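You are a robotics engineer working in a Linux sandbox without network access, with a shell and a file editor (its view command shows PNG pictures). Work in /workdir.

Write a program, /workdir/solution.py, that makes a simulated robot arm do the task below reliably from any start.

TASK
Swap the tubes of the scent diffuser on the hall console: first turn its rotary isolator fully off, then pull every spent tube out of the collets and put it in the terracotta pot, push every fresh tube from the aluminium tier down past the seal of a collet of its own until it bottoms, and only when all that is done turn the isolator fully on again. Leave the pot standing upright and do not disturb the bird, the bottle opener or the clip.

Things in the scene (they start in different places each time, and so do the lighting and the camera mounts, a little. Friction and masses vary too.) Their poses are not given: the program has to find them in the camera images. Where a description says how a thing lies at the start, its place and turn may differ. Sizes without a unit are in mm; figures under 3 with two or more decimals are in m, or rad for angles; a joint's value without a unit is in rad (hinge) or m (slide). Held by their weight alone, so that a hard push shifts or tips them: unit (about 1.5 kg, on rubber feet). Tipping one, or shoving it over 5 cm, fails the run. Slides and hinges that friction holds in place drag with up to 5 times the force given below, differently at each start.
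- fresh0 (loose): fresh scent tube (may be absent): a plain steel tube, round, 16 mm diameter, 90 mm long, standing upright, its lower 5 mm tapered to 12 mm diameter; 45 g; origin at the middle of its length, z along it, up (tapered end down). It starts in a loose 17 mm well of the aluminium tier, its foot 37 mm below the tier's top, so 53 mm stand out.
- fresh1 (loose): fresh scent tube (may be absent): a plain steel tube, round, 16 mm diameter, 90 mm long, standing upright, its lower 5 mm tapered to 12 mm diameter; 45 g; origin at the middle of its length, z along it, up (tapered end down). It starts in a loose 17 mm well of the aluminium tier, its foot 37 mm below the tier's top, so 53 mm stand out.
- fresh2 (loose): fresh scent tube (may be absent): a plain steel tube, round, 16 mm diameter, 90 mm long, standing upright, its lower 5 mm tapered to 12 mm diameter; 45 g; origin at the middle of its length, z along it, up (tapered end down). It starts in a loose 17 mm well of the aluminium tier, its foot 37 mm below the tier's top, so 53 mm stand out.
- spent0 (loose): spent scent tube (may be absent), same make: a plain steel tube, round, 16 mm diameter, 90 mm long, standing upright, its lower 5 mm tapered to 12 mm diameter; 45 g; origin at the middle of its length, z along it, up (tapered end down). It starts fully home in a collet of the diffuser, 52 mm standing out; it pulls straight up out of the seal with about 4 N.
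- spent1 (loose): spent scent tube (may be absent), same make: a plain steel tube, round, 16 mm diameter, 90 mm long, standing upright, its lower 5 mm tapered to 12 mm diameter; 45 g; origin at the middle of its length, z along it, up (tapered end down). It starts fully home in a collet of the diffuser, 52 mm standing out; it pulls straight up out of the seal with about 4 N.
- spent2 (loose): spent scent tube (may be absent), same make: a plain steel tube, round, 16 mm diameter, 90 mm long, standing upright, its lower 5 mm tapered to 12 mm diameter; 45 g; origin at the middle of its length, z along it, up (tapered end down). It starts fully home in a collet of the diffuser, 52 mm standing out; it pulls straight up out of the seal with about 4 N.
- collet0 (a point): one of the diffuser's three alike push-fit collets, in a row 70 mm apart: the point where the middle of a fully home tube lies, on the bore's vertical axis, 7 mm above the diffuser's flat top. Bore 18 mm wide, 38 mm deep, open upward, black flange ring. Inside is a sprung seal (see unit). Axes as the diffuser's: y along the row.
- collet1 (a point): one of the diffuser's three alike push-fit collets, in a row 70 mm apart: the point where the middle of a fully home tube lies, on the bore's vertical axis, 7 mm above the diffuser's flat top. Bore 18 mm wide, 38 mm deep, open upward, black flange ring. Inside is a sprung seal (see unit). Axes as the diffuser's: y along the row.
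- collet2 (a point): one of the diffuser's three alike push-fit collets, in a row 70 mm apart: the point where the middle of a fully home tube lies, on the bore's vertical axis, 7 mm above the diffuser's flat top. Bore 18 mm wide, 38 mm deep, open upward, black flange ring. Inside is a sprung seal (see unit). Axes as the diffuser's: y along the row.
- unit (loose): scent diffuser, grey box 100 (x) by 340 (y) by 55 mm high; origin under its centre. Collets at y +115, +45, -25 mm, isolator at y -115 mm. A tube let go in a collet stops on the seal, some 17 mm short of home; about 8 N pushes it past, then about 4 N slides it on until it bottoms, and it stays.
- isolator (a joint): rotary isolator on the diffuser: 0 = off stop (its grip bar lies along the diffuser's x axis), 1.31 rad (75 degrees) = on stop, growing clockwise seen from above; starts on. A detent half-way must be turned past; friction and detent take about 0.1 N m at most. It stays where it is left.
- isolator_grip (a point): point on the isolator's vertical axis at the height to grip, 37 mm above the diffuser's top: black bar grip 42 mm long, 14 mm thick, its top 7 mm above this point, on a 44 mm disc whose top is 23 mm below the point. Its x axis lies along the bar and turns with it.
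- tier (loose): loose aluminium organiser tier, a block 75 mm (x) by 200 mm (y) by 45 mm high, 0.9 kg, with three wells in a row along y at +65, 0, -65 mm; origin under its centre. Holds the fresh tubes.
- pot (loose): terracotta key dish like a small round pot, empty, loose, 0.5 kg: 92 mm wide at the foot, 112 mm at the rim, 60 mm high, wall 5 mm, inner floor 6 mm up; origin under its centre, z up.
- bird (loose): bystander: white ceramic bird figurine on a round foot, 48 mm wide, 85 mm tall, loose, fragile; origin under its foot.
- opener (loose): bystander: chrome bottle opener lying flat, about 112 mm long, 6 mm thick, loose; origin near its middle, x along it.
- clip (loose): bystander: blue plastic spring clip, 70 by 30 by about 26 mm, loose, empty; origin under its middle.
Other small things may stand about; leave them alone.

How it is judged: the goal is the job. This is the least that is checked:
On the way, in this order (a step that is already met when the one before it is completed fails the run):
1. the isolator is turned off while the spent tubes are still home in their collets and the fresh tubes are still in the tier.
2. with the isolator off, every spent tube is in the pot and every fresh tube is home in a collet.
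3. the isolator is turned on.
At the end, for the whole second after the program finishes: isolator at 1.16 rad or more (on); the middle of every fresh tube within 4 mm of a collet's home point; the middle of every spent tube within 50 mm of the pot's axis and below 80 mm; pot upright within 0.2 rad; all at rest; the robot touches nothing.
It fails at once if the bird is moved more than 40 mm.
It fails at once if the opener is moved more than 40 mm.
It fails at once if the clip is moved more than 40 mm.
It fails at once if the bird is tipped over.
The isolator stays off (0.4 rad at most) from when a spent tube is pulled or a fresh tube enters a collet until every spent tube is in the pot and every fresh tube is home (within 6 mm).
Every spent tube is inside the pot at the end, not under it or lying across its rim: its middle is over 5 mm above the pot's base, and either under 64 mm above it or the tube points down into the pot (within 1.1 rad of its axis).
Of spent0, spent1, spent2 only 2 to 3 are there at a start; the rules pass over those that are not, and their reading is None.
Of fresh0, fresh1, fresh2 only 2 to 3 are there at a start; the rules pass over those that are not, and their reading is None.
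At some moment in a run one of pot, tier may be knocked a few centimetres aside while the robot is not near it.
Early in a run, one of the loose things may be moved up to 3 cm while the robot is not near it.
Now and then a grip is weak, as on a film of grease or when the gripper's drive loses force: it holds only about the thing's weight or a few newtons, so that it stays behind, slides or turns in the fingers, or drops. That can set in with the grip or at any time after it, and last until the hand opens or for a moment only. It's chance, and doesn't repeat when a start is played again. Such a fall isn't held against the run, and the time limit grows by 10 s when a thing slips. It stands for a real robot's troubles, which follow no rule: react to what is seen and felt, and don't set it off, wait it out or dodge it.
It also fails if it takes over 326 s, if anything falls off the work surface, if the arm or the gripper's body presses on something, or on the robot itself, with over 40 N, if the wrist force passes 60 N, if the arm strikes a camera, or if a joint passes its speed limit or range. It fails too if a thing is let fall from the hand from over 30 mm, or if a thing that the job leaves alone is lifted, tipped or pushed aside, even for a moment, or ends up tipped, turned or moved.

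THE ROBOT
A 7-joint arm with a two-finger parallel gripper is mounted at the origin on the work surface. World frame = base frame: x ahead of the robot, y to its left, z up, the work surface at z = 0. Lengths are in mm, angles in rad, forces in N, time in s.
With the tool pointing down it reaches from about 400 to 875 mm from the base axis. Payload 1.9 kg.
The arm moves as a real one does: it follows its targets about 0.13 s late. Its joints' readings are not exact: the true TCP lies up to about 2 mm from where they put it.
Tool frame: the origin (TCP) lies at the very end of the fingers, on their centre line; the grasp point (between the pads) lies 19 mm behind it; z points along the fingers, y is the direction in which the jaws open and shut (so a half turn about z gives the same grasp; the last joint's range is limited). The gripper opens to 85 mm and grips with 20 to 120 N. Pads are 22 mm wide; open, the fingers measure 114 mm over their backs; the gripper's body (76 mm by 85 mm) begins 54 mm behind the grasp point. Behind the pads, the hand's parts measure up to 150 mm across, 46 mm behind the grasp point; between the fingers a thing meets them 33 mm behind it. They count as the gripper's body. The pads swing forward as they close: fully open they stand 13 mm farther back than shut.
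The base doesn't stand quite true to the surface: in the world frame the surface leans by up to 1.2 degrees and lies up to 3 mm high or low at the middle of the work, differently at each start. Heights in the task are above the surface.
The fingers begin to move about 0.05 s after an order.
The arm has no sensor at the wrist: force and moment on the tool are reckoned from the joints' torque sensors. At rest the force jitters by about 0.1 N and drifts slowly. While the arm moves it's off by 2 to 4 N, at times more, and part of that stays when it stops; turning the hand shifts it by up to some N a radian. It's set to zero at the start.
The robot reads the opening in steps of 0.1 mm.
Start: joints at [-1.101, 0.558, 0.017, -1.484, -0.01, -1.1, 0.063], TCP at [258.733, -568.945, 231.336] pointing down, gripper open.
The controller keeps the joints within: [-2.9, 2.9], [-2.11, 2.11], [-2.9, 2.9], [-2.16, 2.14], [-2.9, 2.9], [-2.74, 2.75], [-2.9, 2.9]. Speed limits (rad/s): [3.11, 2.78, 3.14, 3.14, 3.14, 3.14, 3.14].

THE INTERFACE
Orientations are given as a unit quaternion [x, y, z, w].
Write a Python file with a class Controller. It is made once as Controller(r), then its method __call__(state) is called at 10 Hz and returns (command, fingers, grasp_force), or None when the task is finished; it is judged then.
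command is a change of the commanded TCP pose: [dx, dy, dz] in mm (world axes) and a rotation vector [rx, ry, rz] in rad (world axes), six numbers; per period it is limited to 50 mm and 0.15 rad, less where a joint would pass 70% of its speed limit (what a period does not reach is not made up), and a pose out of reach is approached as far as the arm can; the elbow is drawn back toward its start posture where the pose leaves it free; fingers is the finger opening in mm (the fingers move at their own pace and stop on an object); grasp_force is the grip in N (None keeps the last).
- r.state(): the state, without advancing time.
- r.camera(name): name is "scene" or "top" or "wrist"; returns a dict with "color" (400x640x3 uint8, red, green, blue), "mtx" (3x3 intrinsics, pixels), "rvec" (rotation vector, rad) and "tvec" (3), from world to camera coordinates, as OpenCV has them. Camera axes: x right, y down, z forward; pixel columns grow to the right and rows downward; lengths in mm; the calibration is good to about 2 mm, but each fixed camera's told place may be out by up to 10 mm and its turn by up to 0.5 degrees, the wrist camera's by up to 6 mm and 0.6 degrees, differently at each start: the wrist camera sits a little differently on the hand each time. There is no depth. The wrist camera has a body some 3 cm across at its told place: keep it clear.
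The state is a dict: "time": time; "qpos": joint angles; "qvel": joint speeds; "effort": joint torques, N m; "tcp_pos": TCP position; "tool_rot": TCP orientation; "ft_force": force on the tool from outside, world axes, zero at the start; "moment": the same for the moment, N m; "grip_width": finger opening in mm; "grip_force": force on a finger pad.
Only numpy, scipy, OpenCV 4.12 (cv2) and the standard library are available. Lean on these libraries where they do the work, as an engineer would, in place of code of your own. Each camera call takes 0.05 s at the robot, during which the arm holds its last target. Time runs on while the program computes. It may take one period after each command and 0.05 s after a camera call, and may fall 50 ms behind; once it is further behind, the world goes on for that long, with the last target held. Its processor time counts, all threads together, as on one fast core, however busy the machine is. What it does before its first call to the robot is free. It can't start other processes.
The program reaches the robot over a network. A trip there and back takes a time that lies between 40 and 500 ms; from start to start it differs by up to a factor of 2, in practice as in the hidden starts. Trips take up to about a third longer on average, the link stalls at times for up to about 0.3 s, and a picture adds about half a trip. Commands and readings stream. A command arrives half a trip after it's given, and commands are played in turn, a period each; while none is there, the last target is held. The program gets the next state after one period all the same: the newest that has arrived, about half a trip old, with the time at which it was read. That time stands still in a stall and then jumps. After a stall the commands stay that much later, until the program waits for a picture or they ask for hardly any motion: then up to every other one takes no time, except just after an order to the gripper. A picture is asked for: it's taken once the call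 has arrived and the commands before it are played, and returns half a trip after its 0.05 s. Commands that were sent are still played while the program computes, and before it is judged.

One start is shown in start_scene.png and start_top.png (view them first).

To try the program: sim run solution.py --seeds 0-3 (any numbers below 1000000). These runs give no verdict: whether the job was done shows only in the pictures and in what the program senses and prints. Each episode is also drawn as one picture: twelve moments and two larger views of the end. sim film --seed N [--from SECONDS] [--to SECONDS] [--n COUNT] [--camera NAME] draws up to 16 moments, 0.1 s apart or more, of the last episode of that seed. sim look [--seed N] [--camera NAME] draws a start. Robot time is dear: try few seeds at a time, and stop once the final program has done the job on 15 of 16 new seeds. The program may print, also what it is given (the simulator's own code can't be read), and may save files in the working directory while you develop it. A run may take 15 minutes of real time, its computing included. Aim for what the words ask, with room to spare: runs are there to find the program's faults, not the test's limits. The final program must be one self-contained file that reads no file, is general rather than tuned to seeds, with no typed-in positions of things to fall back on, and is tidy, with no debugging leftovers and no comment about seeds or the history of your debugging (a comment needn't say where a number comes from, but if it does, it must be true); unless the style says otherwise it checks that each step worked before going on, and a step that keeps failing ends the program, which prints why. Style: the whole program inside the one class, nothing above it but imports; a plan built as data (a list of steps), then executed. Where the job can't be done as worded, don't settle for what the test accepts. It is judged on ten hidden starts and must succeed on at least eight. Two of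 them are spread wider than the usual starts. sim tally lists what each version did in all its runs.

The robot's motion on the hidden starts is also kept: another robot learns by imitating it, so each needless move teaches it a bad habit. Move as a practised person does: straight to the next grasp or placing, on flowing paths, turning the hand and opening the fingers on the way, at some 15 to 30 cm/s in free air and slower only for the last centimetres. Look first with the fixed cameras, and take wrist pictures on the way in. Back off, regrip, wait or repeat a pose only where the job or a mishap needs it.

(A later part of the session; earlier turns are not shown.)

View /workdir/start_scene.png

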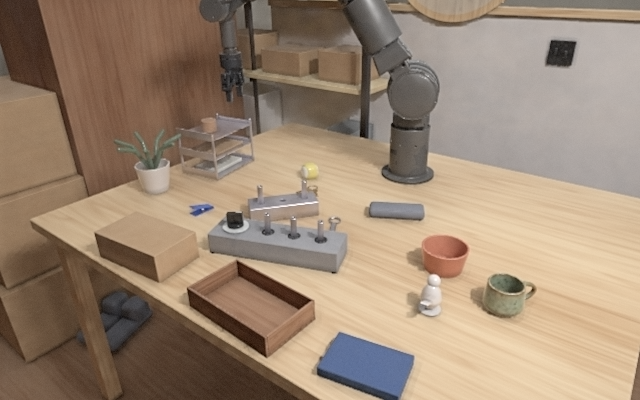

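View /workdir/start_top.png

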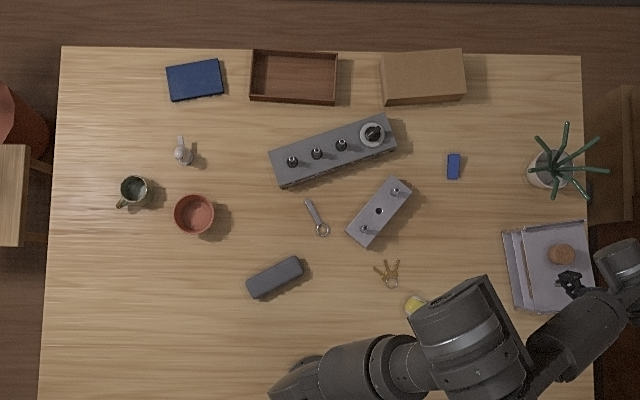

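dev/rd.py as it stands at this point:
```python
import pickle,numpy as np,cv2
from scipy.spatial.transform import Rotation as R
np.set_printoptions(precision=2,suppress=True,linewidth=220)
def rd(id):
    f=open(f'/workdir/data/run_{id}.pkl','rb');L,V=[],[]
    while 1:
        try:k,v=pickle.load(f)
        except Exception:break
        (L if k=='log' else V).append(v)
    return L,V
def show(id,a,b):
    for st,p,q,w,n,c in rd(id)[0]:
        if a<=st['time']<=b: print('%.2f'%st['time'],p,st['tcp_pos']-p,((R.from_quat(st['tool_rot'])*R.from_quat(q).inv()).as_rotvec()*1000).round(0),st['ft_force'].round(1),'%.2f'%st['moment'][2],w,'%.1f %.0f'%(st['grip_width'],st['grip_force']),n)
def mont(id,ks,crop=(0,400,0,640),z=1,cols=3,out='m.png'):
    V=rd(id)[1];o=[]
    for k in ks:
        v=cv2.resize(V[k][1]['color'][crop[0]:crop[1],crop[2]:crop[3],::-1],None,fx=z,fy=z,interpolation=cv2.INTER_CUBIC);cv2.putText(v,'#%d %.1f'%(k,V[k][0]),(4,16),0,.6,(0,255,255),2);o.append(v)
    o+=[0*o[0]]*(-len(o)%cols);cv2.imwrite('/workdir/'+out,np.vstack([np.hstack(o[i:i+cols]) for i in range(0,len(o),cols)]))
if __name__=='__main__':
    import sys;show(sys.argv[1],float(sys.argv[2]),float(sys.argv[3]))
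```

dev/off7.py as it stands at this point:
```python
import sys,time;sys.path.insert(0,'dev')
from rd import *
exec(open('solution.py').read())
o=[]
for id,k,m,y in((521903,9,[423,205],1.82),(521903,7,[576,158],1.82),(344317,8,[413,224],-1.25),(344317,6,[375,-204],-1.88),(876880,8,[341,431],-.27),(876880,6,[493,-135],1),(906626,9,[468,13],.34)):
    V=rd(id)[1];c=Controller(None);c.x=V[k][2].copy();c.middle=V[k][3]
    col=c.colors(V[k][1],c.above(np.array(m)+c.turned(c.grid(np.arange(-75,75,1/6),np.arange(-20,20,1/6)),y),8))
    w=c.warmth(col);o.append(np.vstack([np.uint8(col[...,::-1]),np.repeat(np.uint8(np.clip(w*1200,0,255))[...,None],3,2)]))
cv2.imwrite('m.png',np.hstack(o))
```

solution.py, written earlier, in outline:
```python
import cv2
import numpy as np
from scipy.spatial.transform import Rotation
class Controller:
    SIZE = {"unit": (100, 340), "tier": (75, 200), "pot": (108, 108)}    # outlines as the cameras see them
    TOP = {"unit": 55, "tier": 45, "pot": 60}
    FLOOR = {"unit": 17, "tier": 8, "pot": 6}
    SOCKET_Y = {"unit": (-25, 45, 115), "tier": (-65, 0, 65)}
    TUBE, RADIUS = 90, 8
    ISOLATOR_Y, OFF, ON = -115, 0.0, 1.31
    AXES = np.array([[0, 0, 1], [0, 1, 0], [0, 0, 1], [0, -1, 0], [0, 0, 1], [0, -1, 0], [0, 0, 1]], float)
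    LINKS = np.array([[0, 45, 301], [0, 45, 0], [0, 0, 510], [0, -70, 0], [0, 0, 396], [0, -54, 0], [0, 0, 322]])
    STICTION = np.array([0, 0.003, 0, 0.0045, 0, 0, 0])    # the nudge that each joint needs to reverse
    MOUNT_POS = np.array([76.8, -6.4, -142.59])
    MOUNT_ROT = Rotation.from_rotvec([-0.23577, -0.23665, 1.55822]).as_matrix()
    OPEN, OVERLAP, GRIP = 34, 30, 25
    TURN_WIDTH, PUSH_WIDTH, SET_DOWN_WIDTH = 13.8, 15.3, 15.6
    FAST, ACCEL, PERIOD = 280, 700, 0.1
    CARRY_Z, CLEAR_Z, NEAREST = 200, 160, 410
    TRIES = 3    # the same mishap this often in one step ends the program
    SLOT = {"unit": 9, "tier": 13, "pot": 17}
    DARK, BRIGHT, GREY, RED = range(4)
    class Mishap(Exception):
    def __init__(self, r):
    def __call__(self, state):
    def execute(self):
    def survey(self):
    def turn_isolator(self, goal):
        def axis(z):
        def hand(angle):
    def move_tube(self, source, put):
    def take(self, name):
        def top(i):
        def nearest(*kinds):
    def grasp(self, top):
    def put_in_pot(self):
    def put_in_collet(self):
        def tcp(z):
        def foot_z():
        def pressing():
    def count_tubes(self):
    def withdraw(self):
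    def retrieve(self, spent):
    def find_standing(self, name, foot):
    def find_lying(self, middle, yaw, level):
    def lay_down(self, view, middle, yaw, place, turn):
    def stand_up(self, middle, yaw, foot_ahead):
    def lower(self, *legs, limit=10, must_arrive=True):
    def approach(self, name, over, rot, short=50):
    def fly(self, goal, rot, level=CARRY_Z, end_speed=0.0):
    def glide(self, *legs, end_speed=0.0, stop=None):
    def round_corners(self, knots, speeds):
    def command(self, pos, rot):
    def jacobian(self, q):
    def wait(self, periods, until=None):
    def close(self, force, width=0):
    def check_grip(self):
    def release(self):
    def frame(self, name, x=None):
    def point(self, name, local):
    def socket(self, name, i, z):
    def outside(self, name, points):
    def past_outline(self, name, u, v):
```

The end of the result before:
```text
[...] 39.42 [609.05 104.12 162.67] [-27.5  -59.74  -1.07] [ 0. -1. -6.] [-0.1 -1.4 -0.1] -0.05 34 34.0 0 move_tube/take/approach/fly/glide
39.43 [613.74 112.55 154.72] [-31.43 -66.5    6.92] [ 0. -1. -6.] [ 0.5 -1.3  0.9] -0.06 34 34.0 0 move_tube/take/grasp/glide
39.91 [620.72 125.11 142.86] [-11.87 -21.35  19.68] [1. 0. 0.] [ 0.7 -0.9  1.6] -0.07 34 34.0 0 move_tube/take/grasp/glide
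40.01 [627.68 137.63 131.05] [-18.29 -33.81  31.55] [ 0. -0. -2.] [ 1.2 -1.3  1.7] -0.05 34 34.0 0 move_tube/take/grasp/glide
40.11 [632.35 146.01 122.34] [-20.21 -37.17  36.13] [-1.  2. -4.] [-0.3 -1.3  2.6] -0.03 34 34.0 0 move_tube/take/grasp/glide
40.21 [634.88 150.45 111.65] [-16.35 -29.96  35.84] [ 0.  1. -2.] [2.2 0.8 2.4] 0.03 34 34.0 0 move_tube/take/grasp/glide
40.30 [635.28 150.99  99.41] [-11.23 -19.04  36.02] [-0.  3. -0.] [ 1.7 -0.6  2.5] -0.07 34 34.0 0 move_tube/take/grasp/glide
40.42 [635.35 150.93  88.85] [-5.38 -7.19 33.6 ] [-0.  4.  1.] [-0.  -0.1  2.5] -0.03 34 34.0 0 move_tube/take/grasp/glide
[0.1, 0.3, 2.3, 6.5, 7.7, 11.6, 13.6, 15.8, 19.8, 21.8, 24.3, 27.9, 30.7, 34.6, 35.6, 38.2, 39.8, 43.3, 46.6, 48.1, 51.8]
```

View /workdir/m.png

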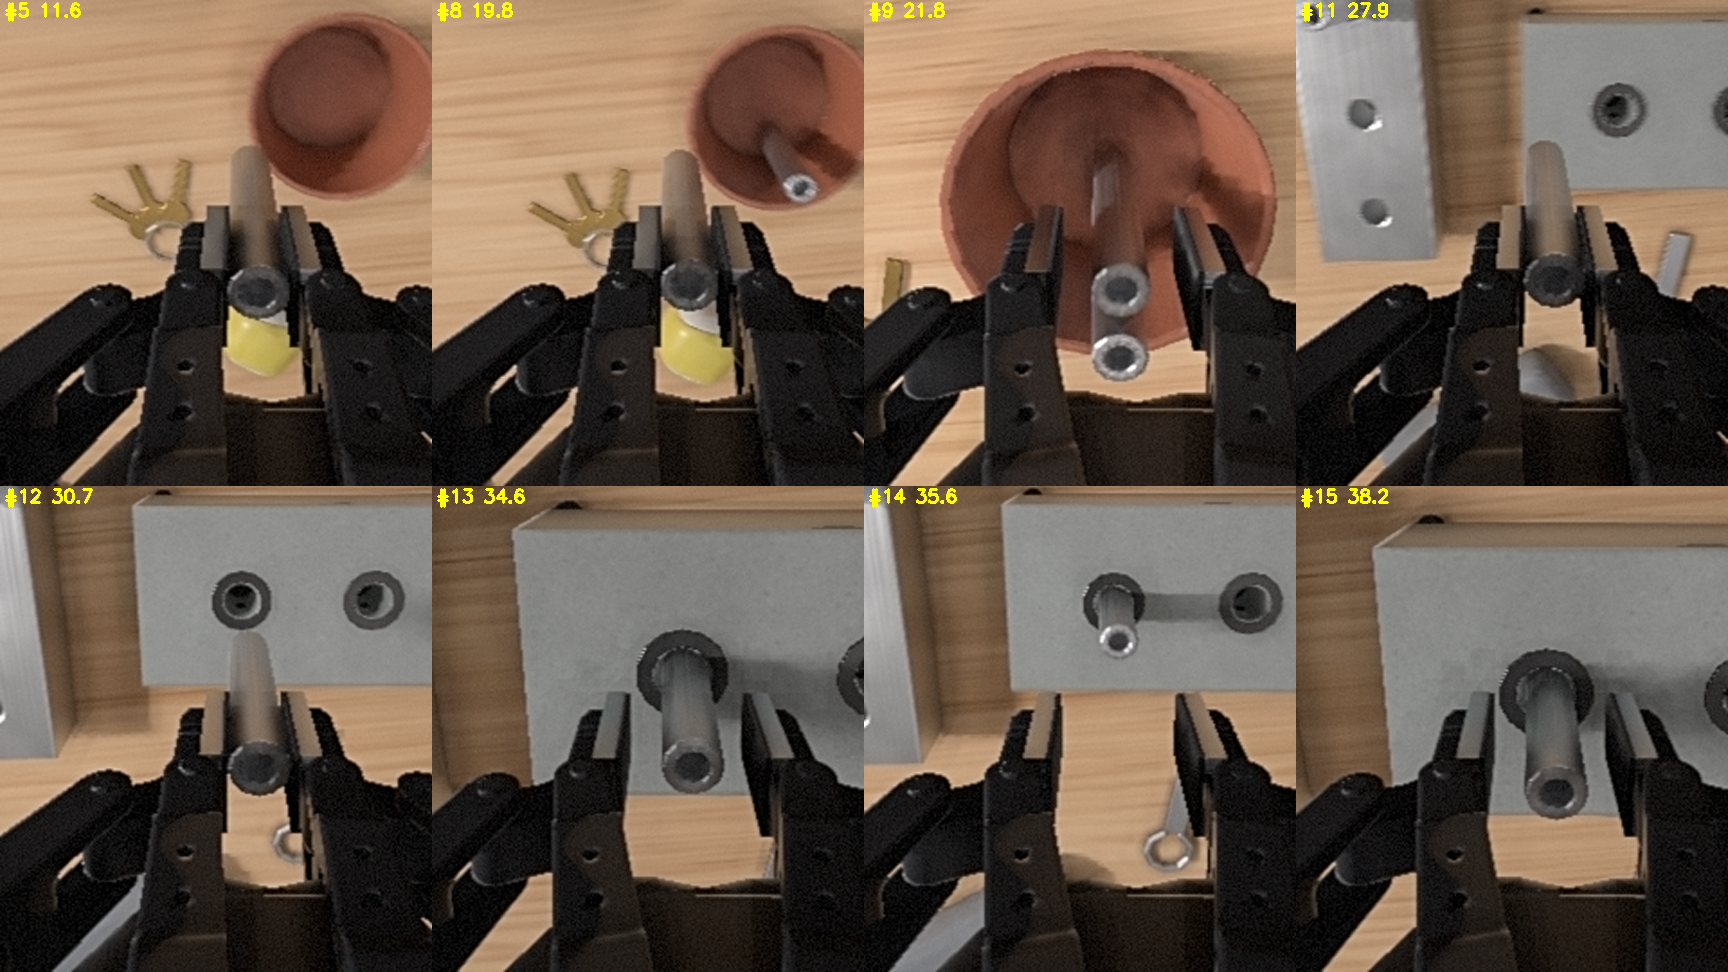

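```bash
cd /workdir && cat > dev/off7.py <<'E'
import sys;sys.path.insert(0,'dev');sys.path.insert(0,'.')
from rd import *
from solution import Controller
for id in sys.argv[1:]:
    L,V=rd(id);c=Controller(None);print('==',id)
    for k,(t,v,x,m) in enumerate(V):
        if v['camera']!='wrist': continue
        xn=V[min(k+1,len(V)-1)][2]; c.x=xn;c.middle=V[-1][3]
        if id==sys.argv[1]: print(k,'%.1f'%t,xn[:3].round(1),(xn[3:8]*1000).round(0),xn[8].round(1),'unit',xn[9:12].round(1),'tier',xn[13:16].round(1),'tool',v['tool_pos'].round(0))
        if v['width']<16 and v['tool_pos'][2]>150:
            tops=c.grid(np.arange(-8,8,.25),np.arange(-2,2.1,.5),[-30]).reshape(-1,3)
            top=c.best_top(v,c.from_tool(v,tops))
            if top is not None: print('     held',k,((top-v['tool_pos'])@v['tool_rot']).round(1))
E
python3 dev/off7.py 300622 55264 120949 92452 968702 254301; cd dev; python3 -c "
import rd
rd.mont(300622,[10,16],(0,400,0,640),1.4,2,'m.png')"
```

View /workdir/m.png

```text
== 300622
1 0.3 [ 4.4 -1.1 -1.3] [ 0. -2. -3.  0.  0.] 0.0 unit [ 536. -114.    0.] tier [518. 144.   0.] tool [ 259. -569.  231.]
2 2.3 [ 4.5 -1.1 -1.4] [ 0. -2. -3.  7.  4.] -0.1 unit [ 551.1 -111.8   -0. ] tier [518. 144.   0.] tool [ 478. -249.  173.]
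3 6.5 [ 4.5 -1.1 -1.4] [ 0. -2. -3.  7.  4.] -0.1 unit [ 551.1 -111.8   -0. ] tier [518. 144.   0.] tool [ 538. -223.   74.]
4 7.7 [ 4.4 -0.8 -1.5] [ 1. -5. -3.  5. -7.] -0.7 unit [ 553.  -111.7   -0. ] tier [518. 144.   0.] tool [ 544. -198.  166.]
5 11.6 [ 4.4 -0.8 -1.5] [ 1. -5. -3.  5. -7.] -0.7 unit [ 553.  -111.7   -0. ] tier [518. 144.   0.] tool [ 403. -264.  202.]
     held 5 [  1.1  -0.5 -30. ]
6 13.6 [ 4.4 -0.8 -1.5] [ 1. -5. -3.  5. -7.] -0.7 unit [ 553.  -111.7   -0. ] tier [518. 144.   0.] tool [ 371. -321.   67.]
7 15.8 [ 4.4 -0.6 -1.6] [ 1. -5. -2.  7. -7.] -0.7 unit [ 554.5 -110.5   -0. ] tier [518. 144.   0.] tool [526. -59. 173.]
8 19.8 [ 4.4 -0.6 -1.6] [ 1. -5. -2.  7. -7.] -0.7 unit [ 554.5 -110.5   -0. ] tier [518. 144.   0.] tool [ 410. -261.  201.]
     held 8 [  3.1  -0.8 -30. ]
9 21.8 [ 4.4 -0.6 -1.6] [ 1. -5. -2.  7. -7.] -0.7 unit [ 554.5 -110.5   -0. ] tier [518. 144.   0.] tool [ 397. -324.   71.]
10 24.3 [ 4.4 -0.7 -1.6] [ 1. -5. -2.  7. -7.] -0.7 unit [ 554.5 -110.5    0. ] tier [566.6 153.3  -0.1] tool [488.  36. 189.]
11 27.9 [ 4.6 -1.  -1.4] [-1. -3. -3.  6. -8.] -0.8 unit [ 551.3 -113.2   -0. ] tier [566.1 153.1  -0. ] tool [568.  48. 201.]
     held 11 [  4.7  -1.3 -30. ]
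12 30.7 [ 4.5 -0.8 -1.5] [ 0. -4. -2.  6. -7.] -0.8 unit [ 551.1 -112.1    0. ] tier [566.3 153.2  -0.1] tool [559.   2. 180.]
     held 12 [  4.2  -1.1 -30. ]
13 34.6 [ 4.5 -0.8 -1.5] [ 0. -4. -2.  6. -7.] -0.8 unit [ 551.1 -112.1    0. ] tier [566.3 153.2  -0.1] tool [557.   3.  78.]
14 35.6 [ 4.5 -0.6 -1.6] [ 1. -5. -2.  6. -5.] -0.7 unit [ 551.3 -112.     0.1] tier [566.5 153.2  -0.1] tool [558.   6. 171.]
15 38.2 [ 4.5 -0.6 -1.6] [ 1. -5. -2.  6. -5.] -0.7 unit [ 551.3 -112.     0.1] tier [566.5 153.2  -0.1] tool [561.   3.  73.]
16 39.8 [ 4.5 -0.7 -1.6] [ 1. -5. -2.  6. -5.] -0.7 unit [ 551.3 -111.9    0.1] tier [571.3 154.8  -0.1] tool [603.  92. 162.]
17 43.3 [ 4.5 -0.7 -1.6] [ 1. -5. -2.  6. -5.] -0.7 unit [ 551.  -112.4    0.1] tier [571.4 154.8  -0.1] tool [563. -26. 201.]
     held 17 [  0.7  -1.4 -30. ]
18 46.6 [ 4.5 -0.7 -1.6] [ 1. -5. -2.  6. -5.] -0.7 unit [ 551.  -112.4    0.1] tier [571.4 154.8  -0.1] tool [554. -68.  73.]
19 48.1 [ 4.5 -0.7 -1.6] [ 1. -5. -3.  7. -6.] -0.7 unit [ 551.3 -113.3    0.1] tier [571.3 154.7  -0.1] tool [ 546. -159.  161.]
20 51.8 [ 4.5 -0.7 -1.6] [ 1. -5. -3.  7. -6.] -0.7 unit [ 551.3 -113.3    0.1] tier [571.3 154.7  -0.1] tool [ 540. -228.   74.]
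== 55264
     held 5 [  0.6  -0.1 -30. ]
     held 8 [  0.6  -0.1 -30. ]
     held 11 [  0.3  -0.  -30. ]
     held 14 [  1.   -0.8 -30. ]
     held 17 [  1.1  -0.9 -30. ]
     held 20 [  0.6  -1.  -30. ]
== 120949
     held 5 [  1.5  -1.1 -30. ]
     held 8 [  1.   -0.8 -30. ]
     held 11 [  0.9  -1.  -30. ]
     held 14 [  1.1  -0.4 -30. ]
     held 18 [  1.2  -0.6 -30. ]
     held 21 [  2.4  -0.8 -30. ]
== 92452
     held 5 [  1.4   0.4 -30. ]
     held 8 [  0.8   0.1 -30. ]
     held 11 [  0.5   0.1 -30. ]
     held 14 [  1.1   0.2 -30. ]
     held 17 [  0.8   0.2 -30. ]
== 968702
     held 5 [  1.2   0.  -30. ]
     held 8 [ -0.   -0.3 -30. ]
     held 11 [  0.1  -0.5 -30. ]
     held 14 [  0.   -0.4 -30. ]
     held 19 [  0.1  -0.5 -30. ]
     held 23 [ -1.   -0.3 -30. ]
== 254301
     held 5 [  0.8  -1.2 -30. ]
     held 8 [ -0.9  -1.1 -30. ]
     held 11 [ -0.7  -1.1 -30. ]
     held 14 [ -1.5  -0.2 -30. ]
     held 17 [ -0.7  -0.6 -30. ]
     held 20 [ -0.7  -0.9 -30. ]
```

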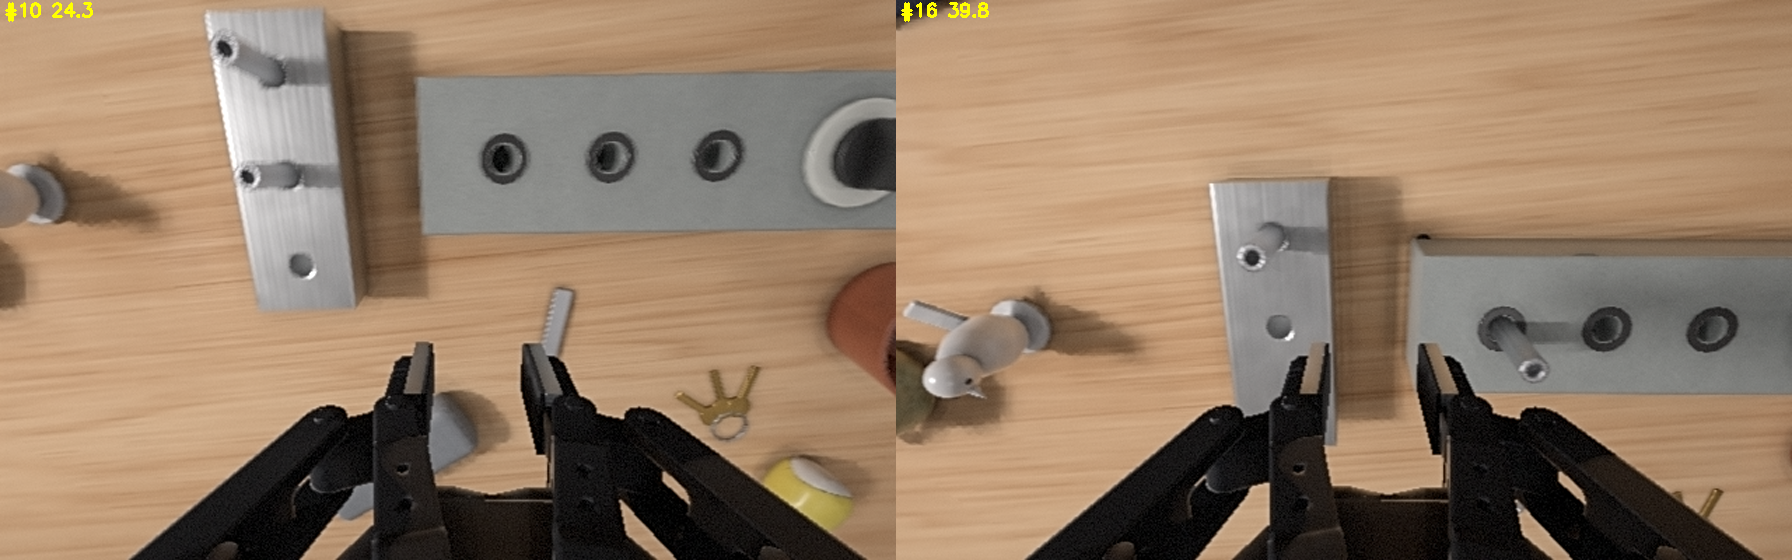

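```bash
cd /workdir && cat > dev/off8.py <<'E'
import sys;sys.path.insert(0,'dev');sys.path.insert(0,'.')
from rd import *
from solution import Controller
for id in sys.argv[1:]:
    L,V=rd(id);c=Controller(None);print('==',id)
    T=np.array([l[0]['time'] for l in L]);P=np.array([l[0]['tcp_pos'] for l in L]);Q=[l[0] for l in L]
    xf=V[-1][2];c.middle=V[-1][3]
    for k,(t,v,x,m) in enumerate(V):
        if v['camera']!='wrist' or k<2: continue
        out=[]
        for name in('unit','tier'):
            j=c.SLOT[name];c.x=xf.copy();c.cov=np.eye(21)*1e-10;c.cov[j,j]=c.cov[j+1,j+1]=100;c.cov[j+3,j+3]=.01
            try: ok=c.fit(v,name,xf[[j,j+1,j+3]])
            except Exception as e: ok=False
            out.append(str((c.x[j:j+2]-xf[j:j+2]).round(1))+' %.1f'%(1000*(c.x[j+3]-xf[j+3])) if ok else '-')
        # velocity of commanded path just before the picture
        i=np.searchsorted(T,t-.05)-1
        a,b=P[max(i,0)],P[min(i+1,len(P)-1)]
        print(k,'%.2f'%t,'unit %-20s tier %-20s'%tuple(out),'tool',v['tool_pos'].round(0),'cmd-tool',(L[max(i-1,0)][1]-v['tool_pos']).round(0),'next-tool',(b-v['tool_pos']).round(0),'w',round(v['width'],1))
E
python3 dev/off8.py 300622 120949 55264 92452
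```

```text
== 300622
2 2.34 unit [0.4 0.7] -5.1       tier -                    tool [ 478. -249.  173.] cmd-tool [11. 15. -5.] next-tool [ 8. 16. -4.] w 34.0
3 6.47 unit [ 1.2 -0.1] -11.8    tier -                    tool [ 538. -223.   74.] cmd-tool [ 2. -4.  2.] next-tool [-1. -2.  1.] w 34.0
4 7.67 unit [1.8 1.7] -8.8       tier -                    tool [ 544. -198.  166.] cmd-tool [-1. 16.  2.] next-tool [ 0. 17.  2.] w 34.0
5 11.59 unit [ 0.  -1.7] -6.4     tier -                    tool [ 403. -264.  202.] cmd-tool [-14. -14.  -2.] next-tool [-12. -15.  -1.] w 15.1
6 13.55 unit [ 1.2 -0.2] -8.9     tier -                    tool [ 371. -321.   67.] cmd-tool [0. 0. 0.] next-tool [ 0.  0. -0.] w 34.0
7 15.85 unit [3.2 2.9] -8.2       tier -                    tool [526. -59. 173.] cmd-tool [12. 20. -2.] next-tool [11. 18. -1.] w 34.0
8 19.84 unit [-1.5 -0.6] 0.4      tier -                    tool [ 410. -261.  201.] cmd-tool [ -9. -16.  -1.] next-tool [-11. -16.   0.] w 14.8
9 21.76 unit [-2.1  2. ] 19.8     tier -                    tool [ 397. -324.   71.] cmd-tool [-0.  0.  0.] next-tool [-0.  0. -0.] w 34.0
10 24.32 unit [0.6 4.9] -0.0       tier [-4.9 -1.5] -3.4     tool [488.  36. 189.] cmd-tool [ 6. 22. -0.] next-tool [ 5. 20. -0.] w 34.0
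11 27.87 unit [0.5 0.8] 0.2        tier [-0.7 -2.3] 2.9      tool [568.  48. 201.] cmd-tool [ -3. -18.  -3.] next-tool [ -2. -19.  -1.] w 15.1
12 30.73 unit [0.  1.4] 1.3        tier [-0.5  0. ] -1.3     tool [559.   2. 180.] cmd-tool [ 1.  1. 19.] next-tool [ 1. -1. 19.] w 15.4
13 34.57 unit [0.4 1.6] -0.1       tier [-0.7 -0.7] -5.3     tool [557.   3.  78.] cmd-tool [ 1. -0.  1.] next-tool [-0. -0. -0.] w 34.0
14 35.59 unit [0.1 1.3] 0.9        tier [-0.2  0.2] -0.7     tool [558.   6. 171.] cmd-tool [ 3. -3. 20.] next-tool [ 3. -1. 19.] w 34.0
15 38.23 unit [0.5 1.7] -1.0       tier [-0.6 -0.9] -5.0     tool [561.   3.  73.] cmd-tool [-0.  0. -1.] next-tool [-0. -0. -1.] w 34.0
16 39.81 unit [1.  2.9] 0.5        tier [ 0.  -0.1] 0.7      tool [603.  92. 162.] cmd-tool [ 6. 12.  1.] next-tool [ 6. 12.  0.] w 34.0
17 43.33 unit [-0.2  0.8] 0.7      tier [-1.6 -2. ] 11.0     tool [563. -26. 201.] cmd-tool [ -7. -16.  -1.] next-tool [ -7. -17.  -0.] w 15.1
18 46.58 unit [0.2 1.3] -2.9       tier [ 0.4 -0.9] 25.4     tool [554. -68.  73.] cmd-tool [0. 1. 0.] next-tool [-0. -0. -0.] w 34.0
19 48.12 unit [-0.  -0.1] -0.3     tier [-0.8 -2.7] 12.5     tool [ 546. -159.  161.] cmd-tool [ -2. -17.  -2.] next-tool [ -2. -19.  -1.] w 34.0
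20 51.83 unit [-1.8 -0.1] 8.3      tier -                    tool [ 540. -228.   74.] cmd-tool [0. 0. 3.] next-tool [ 1. -0.  2.] w 34.0
== 120949
2 2.92 unit [0.9 0.8] 0.1        tier [ 0.7 -2. ] -11.8    tool [ 556. -164.  172.] cmd-tool [16. 20. -5.] next-tool [13. 19. -4.] w 34.0
3 6.91 unit [2.5 0. ] -11.5      tier -                    tool [ 612. -137.   77.] cmd-tool [ 1. -2.  0.] next-tool [-1. -1. -0.] w 34.0
4 8.21 unit [2.4 0.5] -8.5       tier -                    tool [ 614. -109.  164.] cmd-tool [ 3. 15.  3.] next-tool [ 1. 17.  3.] w 34.0
5 12.22 unit [-3.8  6.8] -8.6     tier [ 1.7 -0.4] -9.8     tool [451. 187. 205.] cmd-tool [-12.  17.  -1.] next-tool [-12.  16.   0.] w 15.0
6 14.17 unit -                    tier -                    tool [417. 241.  73.] cmd-tool [ 1.  1. -1.] next-tool [-0. -0.  0.] w 34.0
7 16.02 unit [2.7 0.9] -6.6       tier [ 1.9 -0.6] -11.6    tool [575. 128. 175.] cmd-tool [16. -9. -1.] next-tool [ 16. -11.  -0.] w 34.0
8 19.71 unit [0.6 1.8] -1.9       tier [ 2.6 -0.2] 1.0      tool [461. 201. 208.] cmd-tool [-18.  10.  -4.] next-tool [-17.  10.  -1.] w 15.0
9 21.58 unit -                    tier -                    tool [480. 233.  72.] cmd-tool [ 0. -0. -0.] next-tool [-0.  0. -0.] w 34.0
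10 23.42 unit [1.1 0.5] -0.9       tier [2.4 0.4] -3.5       tool [588.  73. 176.] cmd-tool [ 11. -11.  -3.] next-tool [ 11. -14.  -1.] w 34.0
11 27.18 unit [-0.1  1. ] 0.9      tier [ 2.4 -0.5] -1.1     tool [492. 177. 205.] cmd-tool [-13.  15.  -1.] next-tool [-13.  15.   0.] w 15.1
12 29.32 unit [0.3 1. ] 2.7        tier -                    tool [507. 232.  71.] cmd-tool [ 1. -2. -0.] next-tool [ 1. -2.  0.] w 34.0
13 31.69 unit [0.1 0.3] 0.9        tier [ 1.1 -1.2] -4.5     tool [460. -91. 189.] cmd-tool [ -1. -18.   1.] next-tool [ -4. -19.   1.] w 34.0
14 35.18 unit [0.1 0.2] 1.0        tier [1.4 0.3] -3.7       tool [579. -75. 205.] cmd-tool [19. 13. -5.] next-tool [17. 10. -2.] w 15.0
15 38.55 unit [ 0.  -0.6] -1.9     tier -                    tool [619. -50.  74.] cmd-tool [-0.  0. -1.] next-tool [-0.  0. -0.] w 34.0
16 40.41 unit [0.2 0. ] 1.2        tier [ 0.2 -0.2] 2.5      tool [ 474. -156.  167.] cmd-tool [-16. -10.  -2.] next-tool [-16. -11.   0.] w 34.0
17 40.86 unit [0.  0.1] 2.9        tier [ 0.2 -0.2] 1.2      tool [ 456. -171.  166.] cmd-tool [ -1. -12.  -0.] next-tool [  0. -13.  -0.] w 34.0
18 44.43 unit [0.1 0.3] 0.8        tier [1.4 1.2] -4.6       tool [597. -19. 206.] cmd-tool [13. 19. -5.] next-tool [12. 17. -3.] w 15.0
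19 47.83 unit [ 0.1 -0.4] -1.4     tier -                    tool [624.  21.  75.] cmd-tool [-0. -1. -1.] next-tool [-0. -1. -0.] w 34.0
20 50.01 unit [0.2 0.1] 1.6        tier [-0.2  0.1] -1.4     tool [ 480. -205.  166.] cmd-tool [-10. -15.  -2.] next-tool [-10. -16.  -0.] w 34.0
21 54.42 unit [0.1 0.3] 0.7        tier [1.7 1.8] -7.0       tool [611.  45. 206.] cmd-tool [ 8. 21. -5.] next-tool [ 8. 20. -3.] w 15.0
22 57.57 unit [0.5 0.1] 2.7        tier -                    tool [629.  89.  77.] cmd-tool [-0.  1. -1.] next-tool [-0.  0. -1.] w 34.0
23 59.32 unit [-0. -0.] -0.1       tier -                    tool [619. -71. 162.] cmd-tool [ -3. -19.  -3.] next-tool [ -2. -20.   0.] w 34.0
24 63.17 unit [-2.5 -0.7] 12.0     tier [0.4 0.4] -5.4       tool [ 611. -141.   75.] cmd-tool [1. 2. 1.] next-tool [1. 1. 0.] w 34.0
== 55264
2 2.69 unit [1.6 0.6] -6.8       tier [ 0.2 -1.8] -6.9     tool [ 568. -201.  171.] cmd-tool [15. 15. -5.] next-tool [12. 14. -3.] w 34.0
3 6.23 unit [2.  0.1] -10.3      tier -                    tool [ 602. -194.   73.] cmd-tool [3. 1. 2.] next-tool [-1.  1.  0.] w 34.0
4 7.45 unit [2.  0.5] -7.2       tier -                    tool [ 614. -165.  163.] cmd-tool [ 5. 15.  3.] next-tool [ 5. 16.  3.] w 34.0
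5 11.83 unit -                    tier -                    tool [417. 321. 206.] cmd-tool [-6. 15. -3.] next-tool [-7. 14. -4.] w 15.1
6 13.84 unit -                    tier -                    tool [383. 373.  71.] cmd-tool [ 1.  1. -0.] next-tool [-0.  0.  0.] w 34.0
7 16.31 unit [2.3 0.6] -5.8       tier [ 2.1 -0.7] 0.2      tool [634.  76. 176.] cmd-tool [ 14. -13.  -3.] next-tool [ 13. -15.  -1.] w 34.0
8 20.51 unit -                    tier -                    tool [415. 324. 206.] cmd-tool [-15.  16.  -2.] next-tool [-13.  14.  -0.] w 15.1
9 22.49 unit -                    tier -                    tool [408. 365.  70.] cmd-tool [0. 1. 0.] next-tool [-0. -0.  0.] w 34.0
10 25.23 unit [0.6 0.2] -0.1       tier [ 1.4 -0.7] -3.2     tool [620.  15. 176.] cmd-tool [ 12. -13.  -3.] next-tool [ 11. -15.  -2.] w 34.0
11 29.55 unit -                    tier -                    tool [411. 316. 205.] cmd-tool [-12.  19.  -2.] next-tool [-13.  16.  -0.] w 15.1
12 31.31 unit -                    tier -                    tool [432. 358.  70.] cmd-tool [ 0.  0. -0.] next-tool [-0. -0.  0.] w 34.0
13 34.17 unit [0.2 0.2] 2.4        tier [ 0.  -1.2] -2.1     tool [ 455. -124.  191.] cmd-tool [  5. -21.   1.] next-tool [  2. -20.   1.] w 34.0
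14 37.38 unit [0.1 0.2] 0.4        tier [ 0.1 -0. ] 11.2     tool [ 592. -129.  203.] cmd-tool [19. 11. -4.] next-tool [17.  7. -2.] w 15.1
15 40.75 unit [-0.  -0.5] -2.2     tier -                    tool [ 633. -108.   72.] cmd-tool [-0.  0. -0.] next-tool [-0.  0. -0.] w 34.0
16 42.46 unit [ 0.1 -0. ] 0.8      tier [-0.5 -0. ] 5.6      tool [ 490. -190.  166.] cmd-tool [-19.  -9.  -2.] next-tool [-17.  -9.  -0.] w 34.0
17 45.92 unit [0.1 0.2] 0.5        tier [0.9 0.5] 10.0       tool [624. -77. 203.] cmd-tool [15. 17. -4.] next-tool [14. 15. -2.] w 15.1
18 49.08 unit [-0.  -0.4] -3.1     tier -                    tool [655. -41.  73.] cmd-tool [-0. -1.  0.] next-tool [-0. -0. -0.] w 34.0
19 51.20 unit [ 0.1 -0.1] 0.9      tier [0.1 0.2] -2.1       tool [ 483. -245.  165.] cmd-tool [-13. -13.  -1.] next-tool [-12. -14.   0.] w 34.0
20 55.16 unit [0.1 0.2] 1.2        tier [ 1.5 -0.1] 9.6      tool [653. -16. 204.] cmd-tool [12. 19. -5.] next-tool [11. 17. -2.] w 15.1
21 58.41 unit [ 0.5 -0.1] 1.7      tier -                    tool [678.  25.  73.] cmd-tool [ 0.  0. -0.] next-tool [-0. -0. -0.] w 34.0
22 60.06 unit [-0. -0.] -0.1       tier [1.1 0.7] 5.8        tool [ 628. -127.  159.] cmd-tool [ -8. -19.  -1.] next-tool [ -7. -19.  -1.] w 34.0
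23 63.73 unit [-1.4 -1.1] -2.4     tier [ 0.9 -0.6] 2.1      tool [ 603. -193.   73.] cmd-tool [ 1. -0.  2.] next-tool [ 2. -0.  2.] w 34.0
== 92452
2 3.29 unit [0.7 0.1] -4.9       tier [-0.4 -0.9] -1.3     tool [618. -61. 170.] cmd-tool [14. 19. -4.] next-tool [12. 18. -4.] w 34.0
3 6.85 unit [ 1.9 -0.3] -5.7     tier [1.  0.2] -2.8       tool [663. -38.  82.] cmd-tool [ 1. -2.  0.] next-tool [-2. -1. -0.] w 34.0
4 8.03 unit [ 1.8 -0. ] -6.7     tier [ 0.7 -0.1] 0.4      tool [667. -10. 171.] cmd-tool [ 2. 16.  2.] next-tool [ 2. 17.  4.] w 34.0
5 11.90 unit -                    tier -                    tool [409. 273. 205.] cmd-tool [-15.  12.  -4.] next-tool [-15.  12.  -1.] w 15.0
6 13.70 unit -                    tier -                    tool [364. 310.  69.] cmd-tool [ 1.  1. -1.] next-tool [-0. -0.  0.] w 34.0
7 15.75 unit [1.9 0. ] -7.2       tier [1.2 1.1] 5.3        tool [627. 211. 177.] cmd-tool [19. -5. -1.] next-tool [18. -7. -0.] w 34.0
8 19.61 unit -                    tier -                    tool [408. 291. 205.] cmd-tool [-20.   5.  -5.] next-tool [-18.   6.  -1.] w 15.1
9 21.48 unit -                    tier -                    tool [453. 296.  68.] cmd-tool [-0.  1. -0.] next-tool [-1.  1. -0.] w 34.0
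10 23.34 unit [ 0.7 -0.1] -1.7     tier [1.1 0.8] 5.1        tool [629. 158. 177.] cmd-tool [16. -8. -2.] next-tool [ 15. -11.  -0.] w 34.0
11 27.02 unit -                    tier -                    tool [468. 279. 204.] cmd-tool [-17.  10.  -4.] next-tool [-16.  11.  -1.] w 15.0
12 28.78 unit -                    tier -                    tool [481. 320.  68.] cmd-tool [ 1. -1. -0.] next-tool [ 1. -1.  0.] w 34.0
13 31.37 unit [ 0.1 -0. ] -1.6     tier [-0.1 -0.2] 1.1      tool [541. -35. 197.] cmd-tool [  4. -19.  -3.] next-tool [  3. -17.   1.] w 34.0
14 34.76 unit [-0.   0.1] -0.5     tier [0.4 0.8] -0.5       tool [642.  14. 209.] cmd-tool [14. 18. -6.] next-tool [13. 14. -2.] w 15.0
15 38.08 unit [ 0.2 -0.2] -0.3     tier -                    tool [674.  49.  79.] cmd-tool [ 0.  0. -1.] next-tool [-0. -0. -1.] w 34.0
16 39.96 unit [ 0.  -0.1] -2.3     tier [0.  0.1] -1.5       tool [ 600. -145.  172.] cmd-tool [ -7. -17.  -1.] next-tool [ -7. -18.   0.] w 34.0
17 43.73 unit [-0.   0.1] 0.1      tier [0.5 1.1] 0.5        tool [669.  77. 209.] cmd-tool [ 6. 19. -5.] next-tool [ 5. 19. -3.] w 15.0
18 46.95 unit [ 0.3 -0.3] 1.5      tier -                    tool [682. 118.  79.] cmd-tool [-0.  1. -1.] next-tool [-0.  0. -0.] w 34.0
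19 48.47 unit [ 0. -0.] 0.0        tier [0.6 1. ] -0.5       tool [671.  28. 166.] cmd-tool [ -3. -17.  -1.] next-tool [ -2. -17.  -0.] w 34.0
20 52.31 unit [-1.3 -1.6] -4.4     tier [-0.1 -0.7] -3.4     tool [662. -40.  80.] cmd-tool [1. 1. 1.] next-tool [1. 1. 0.] w 34.0
```

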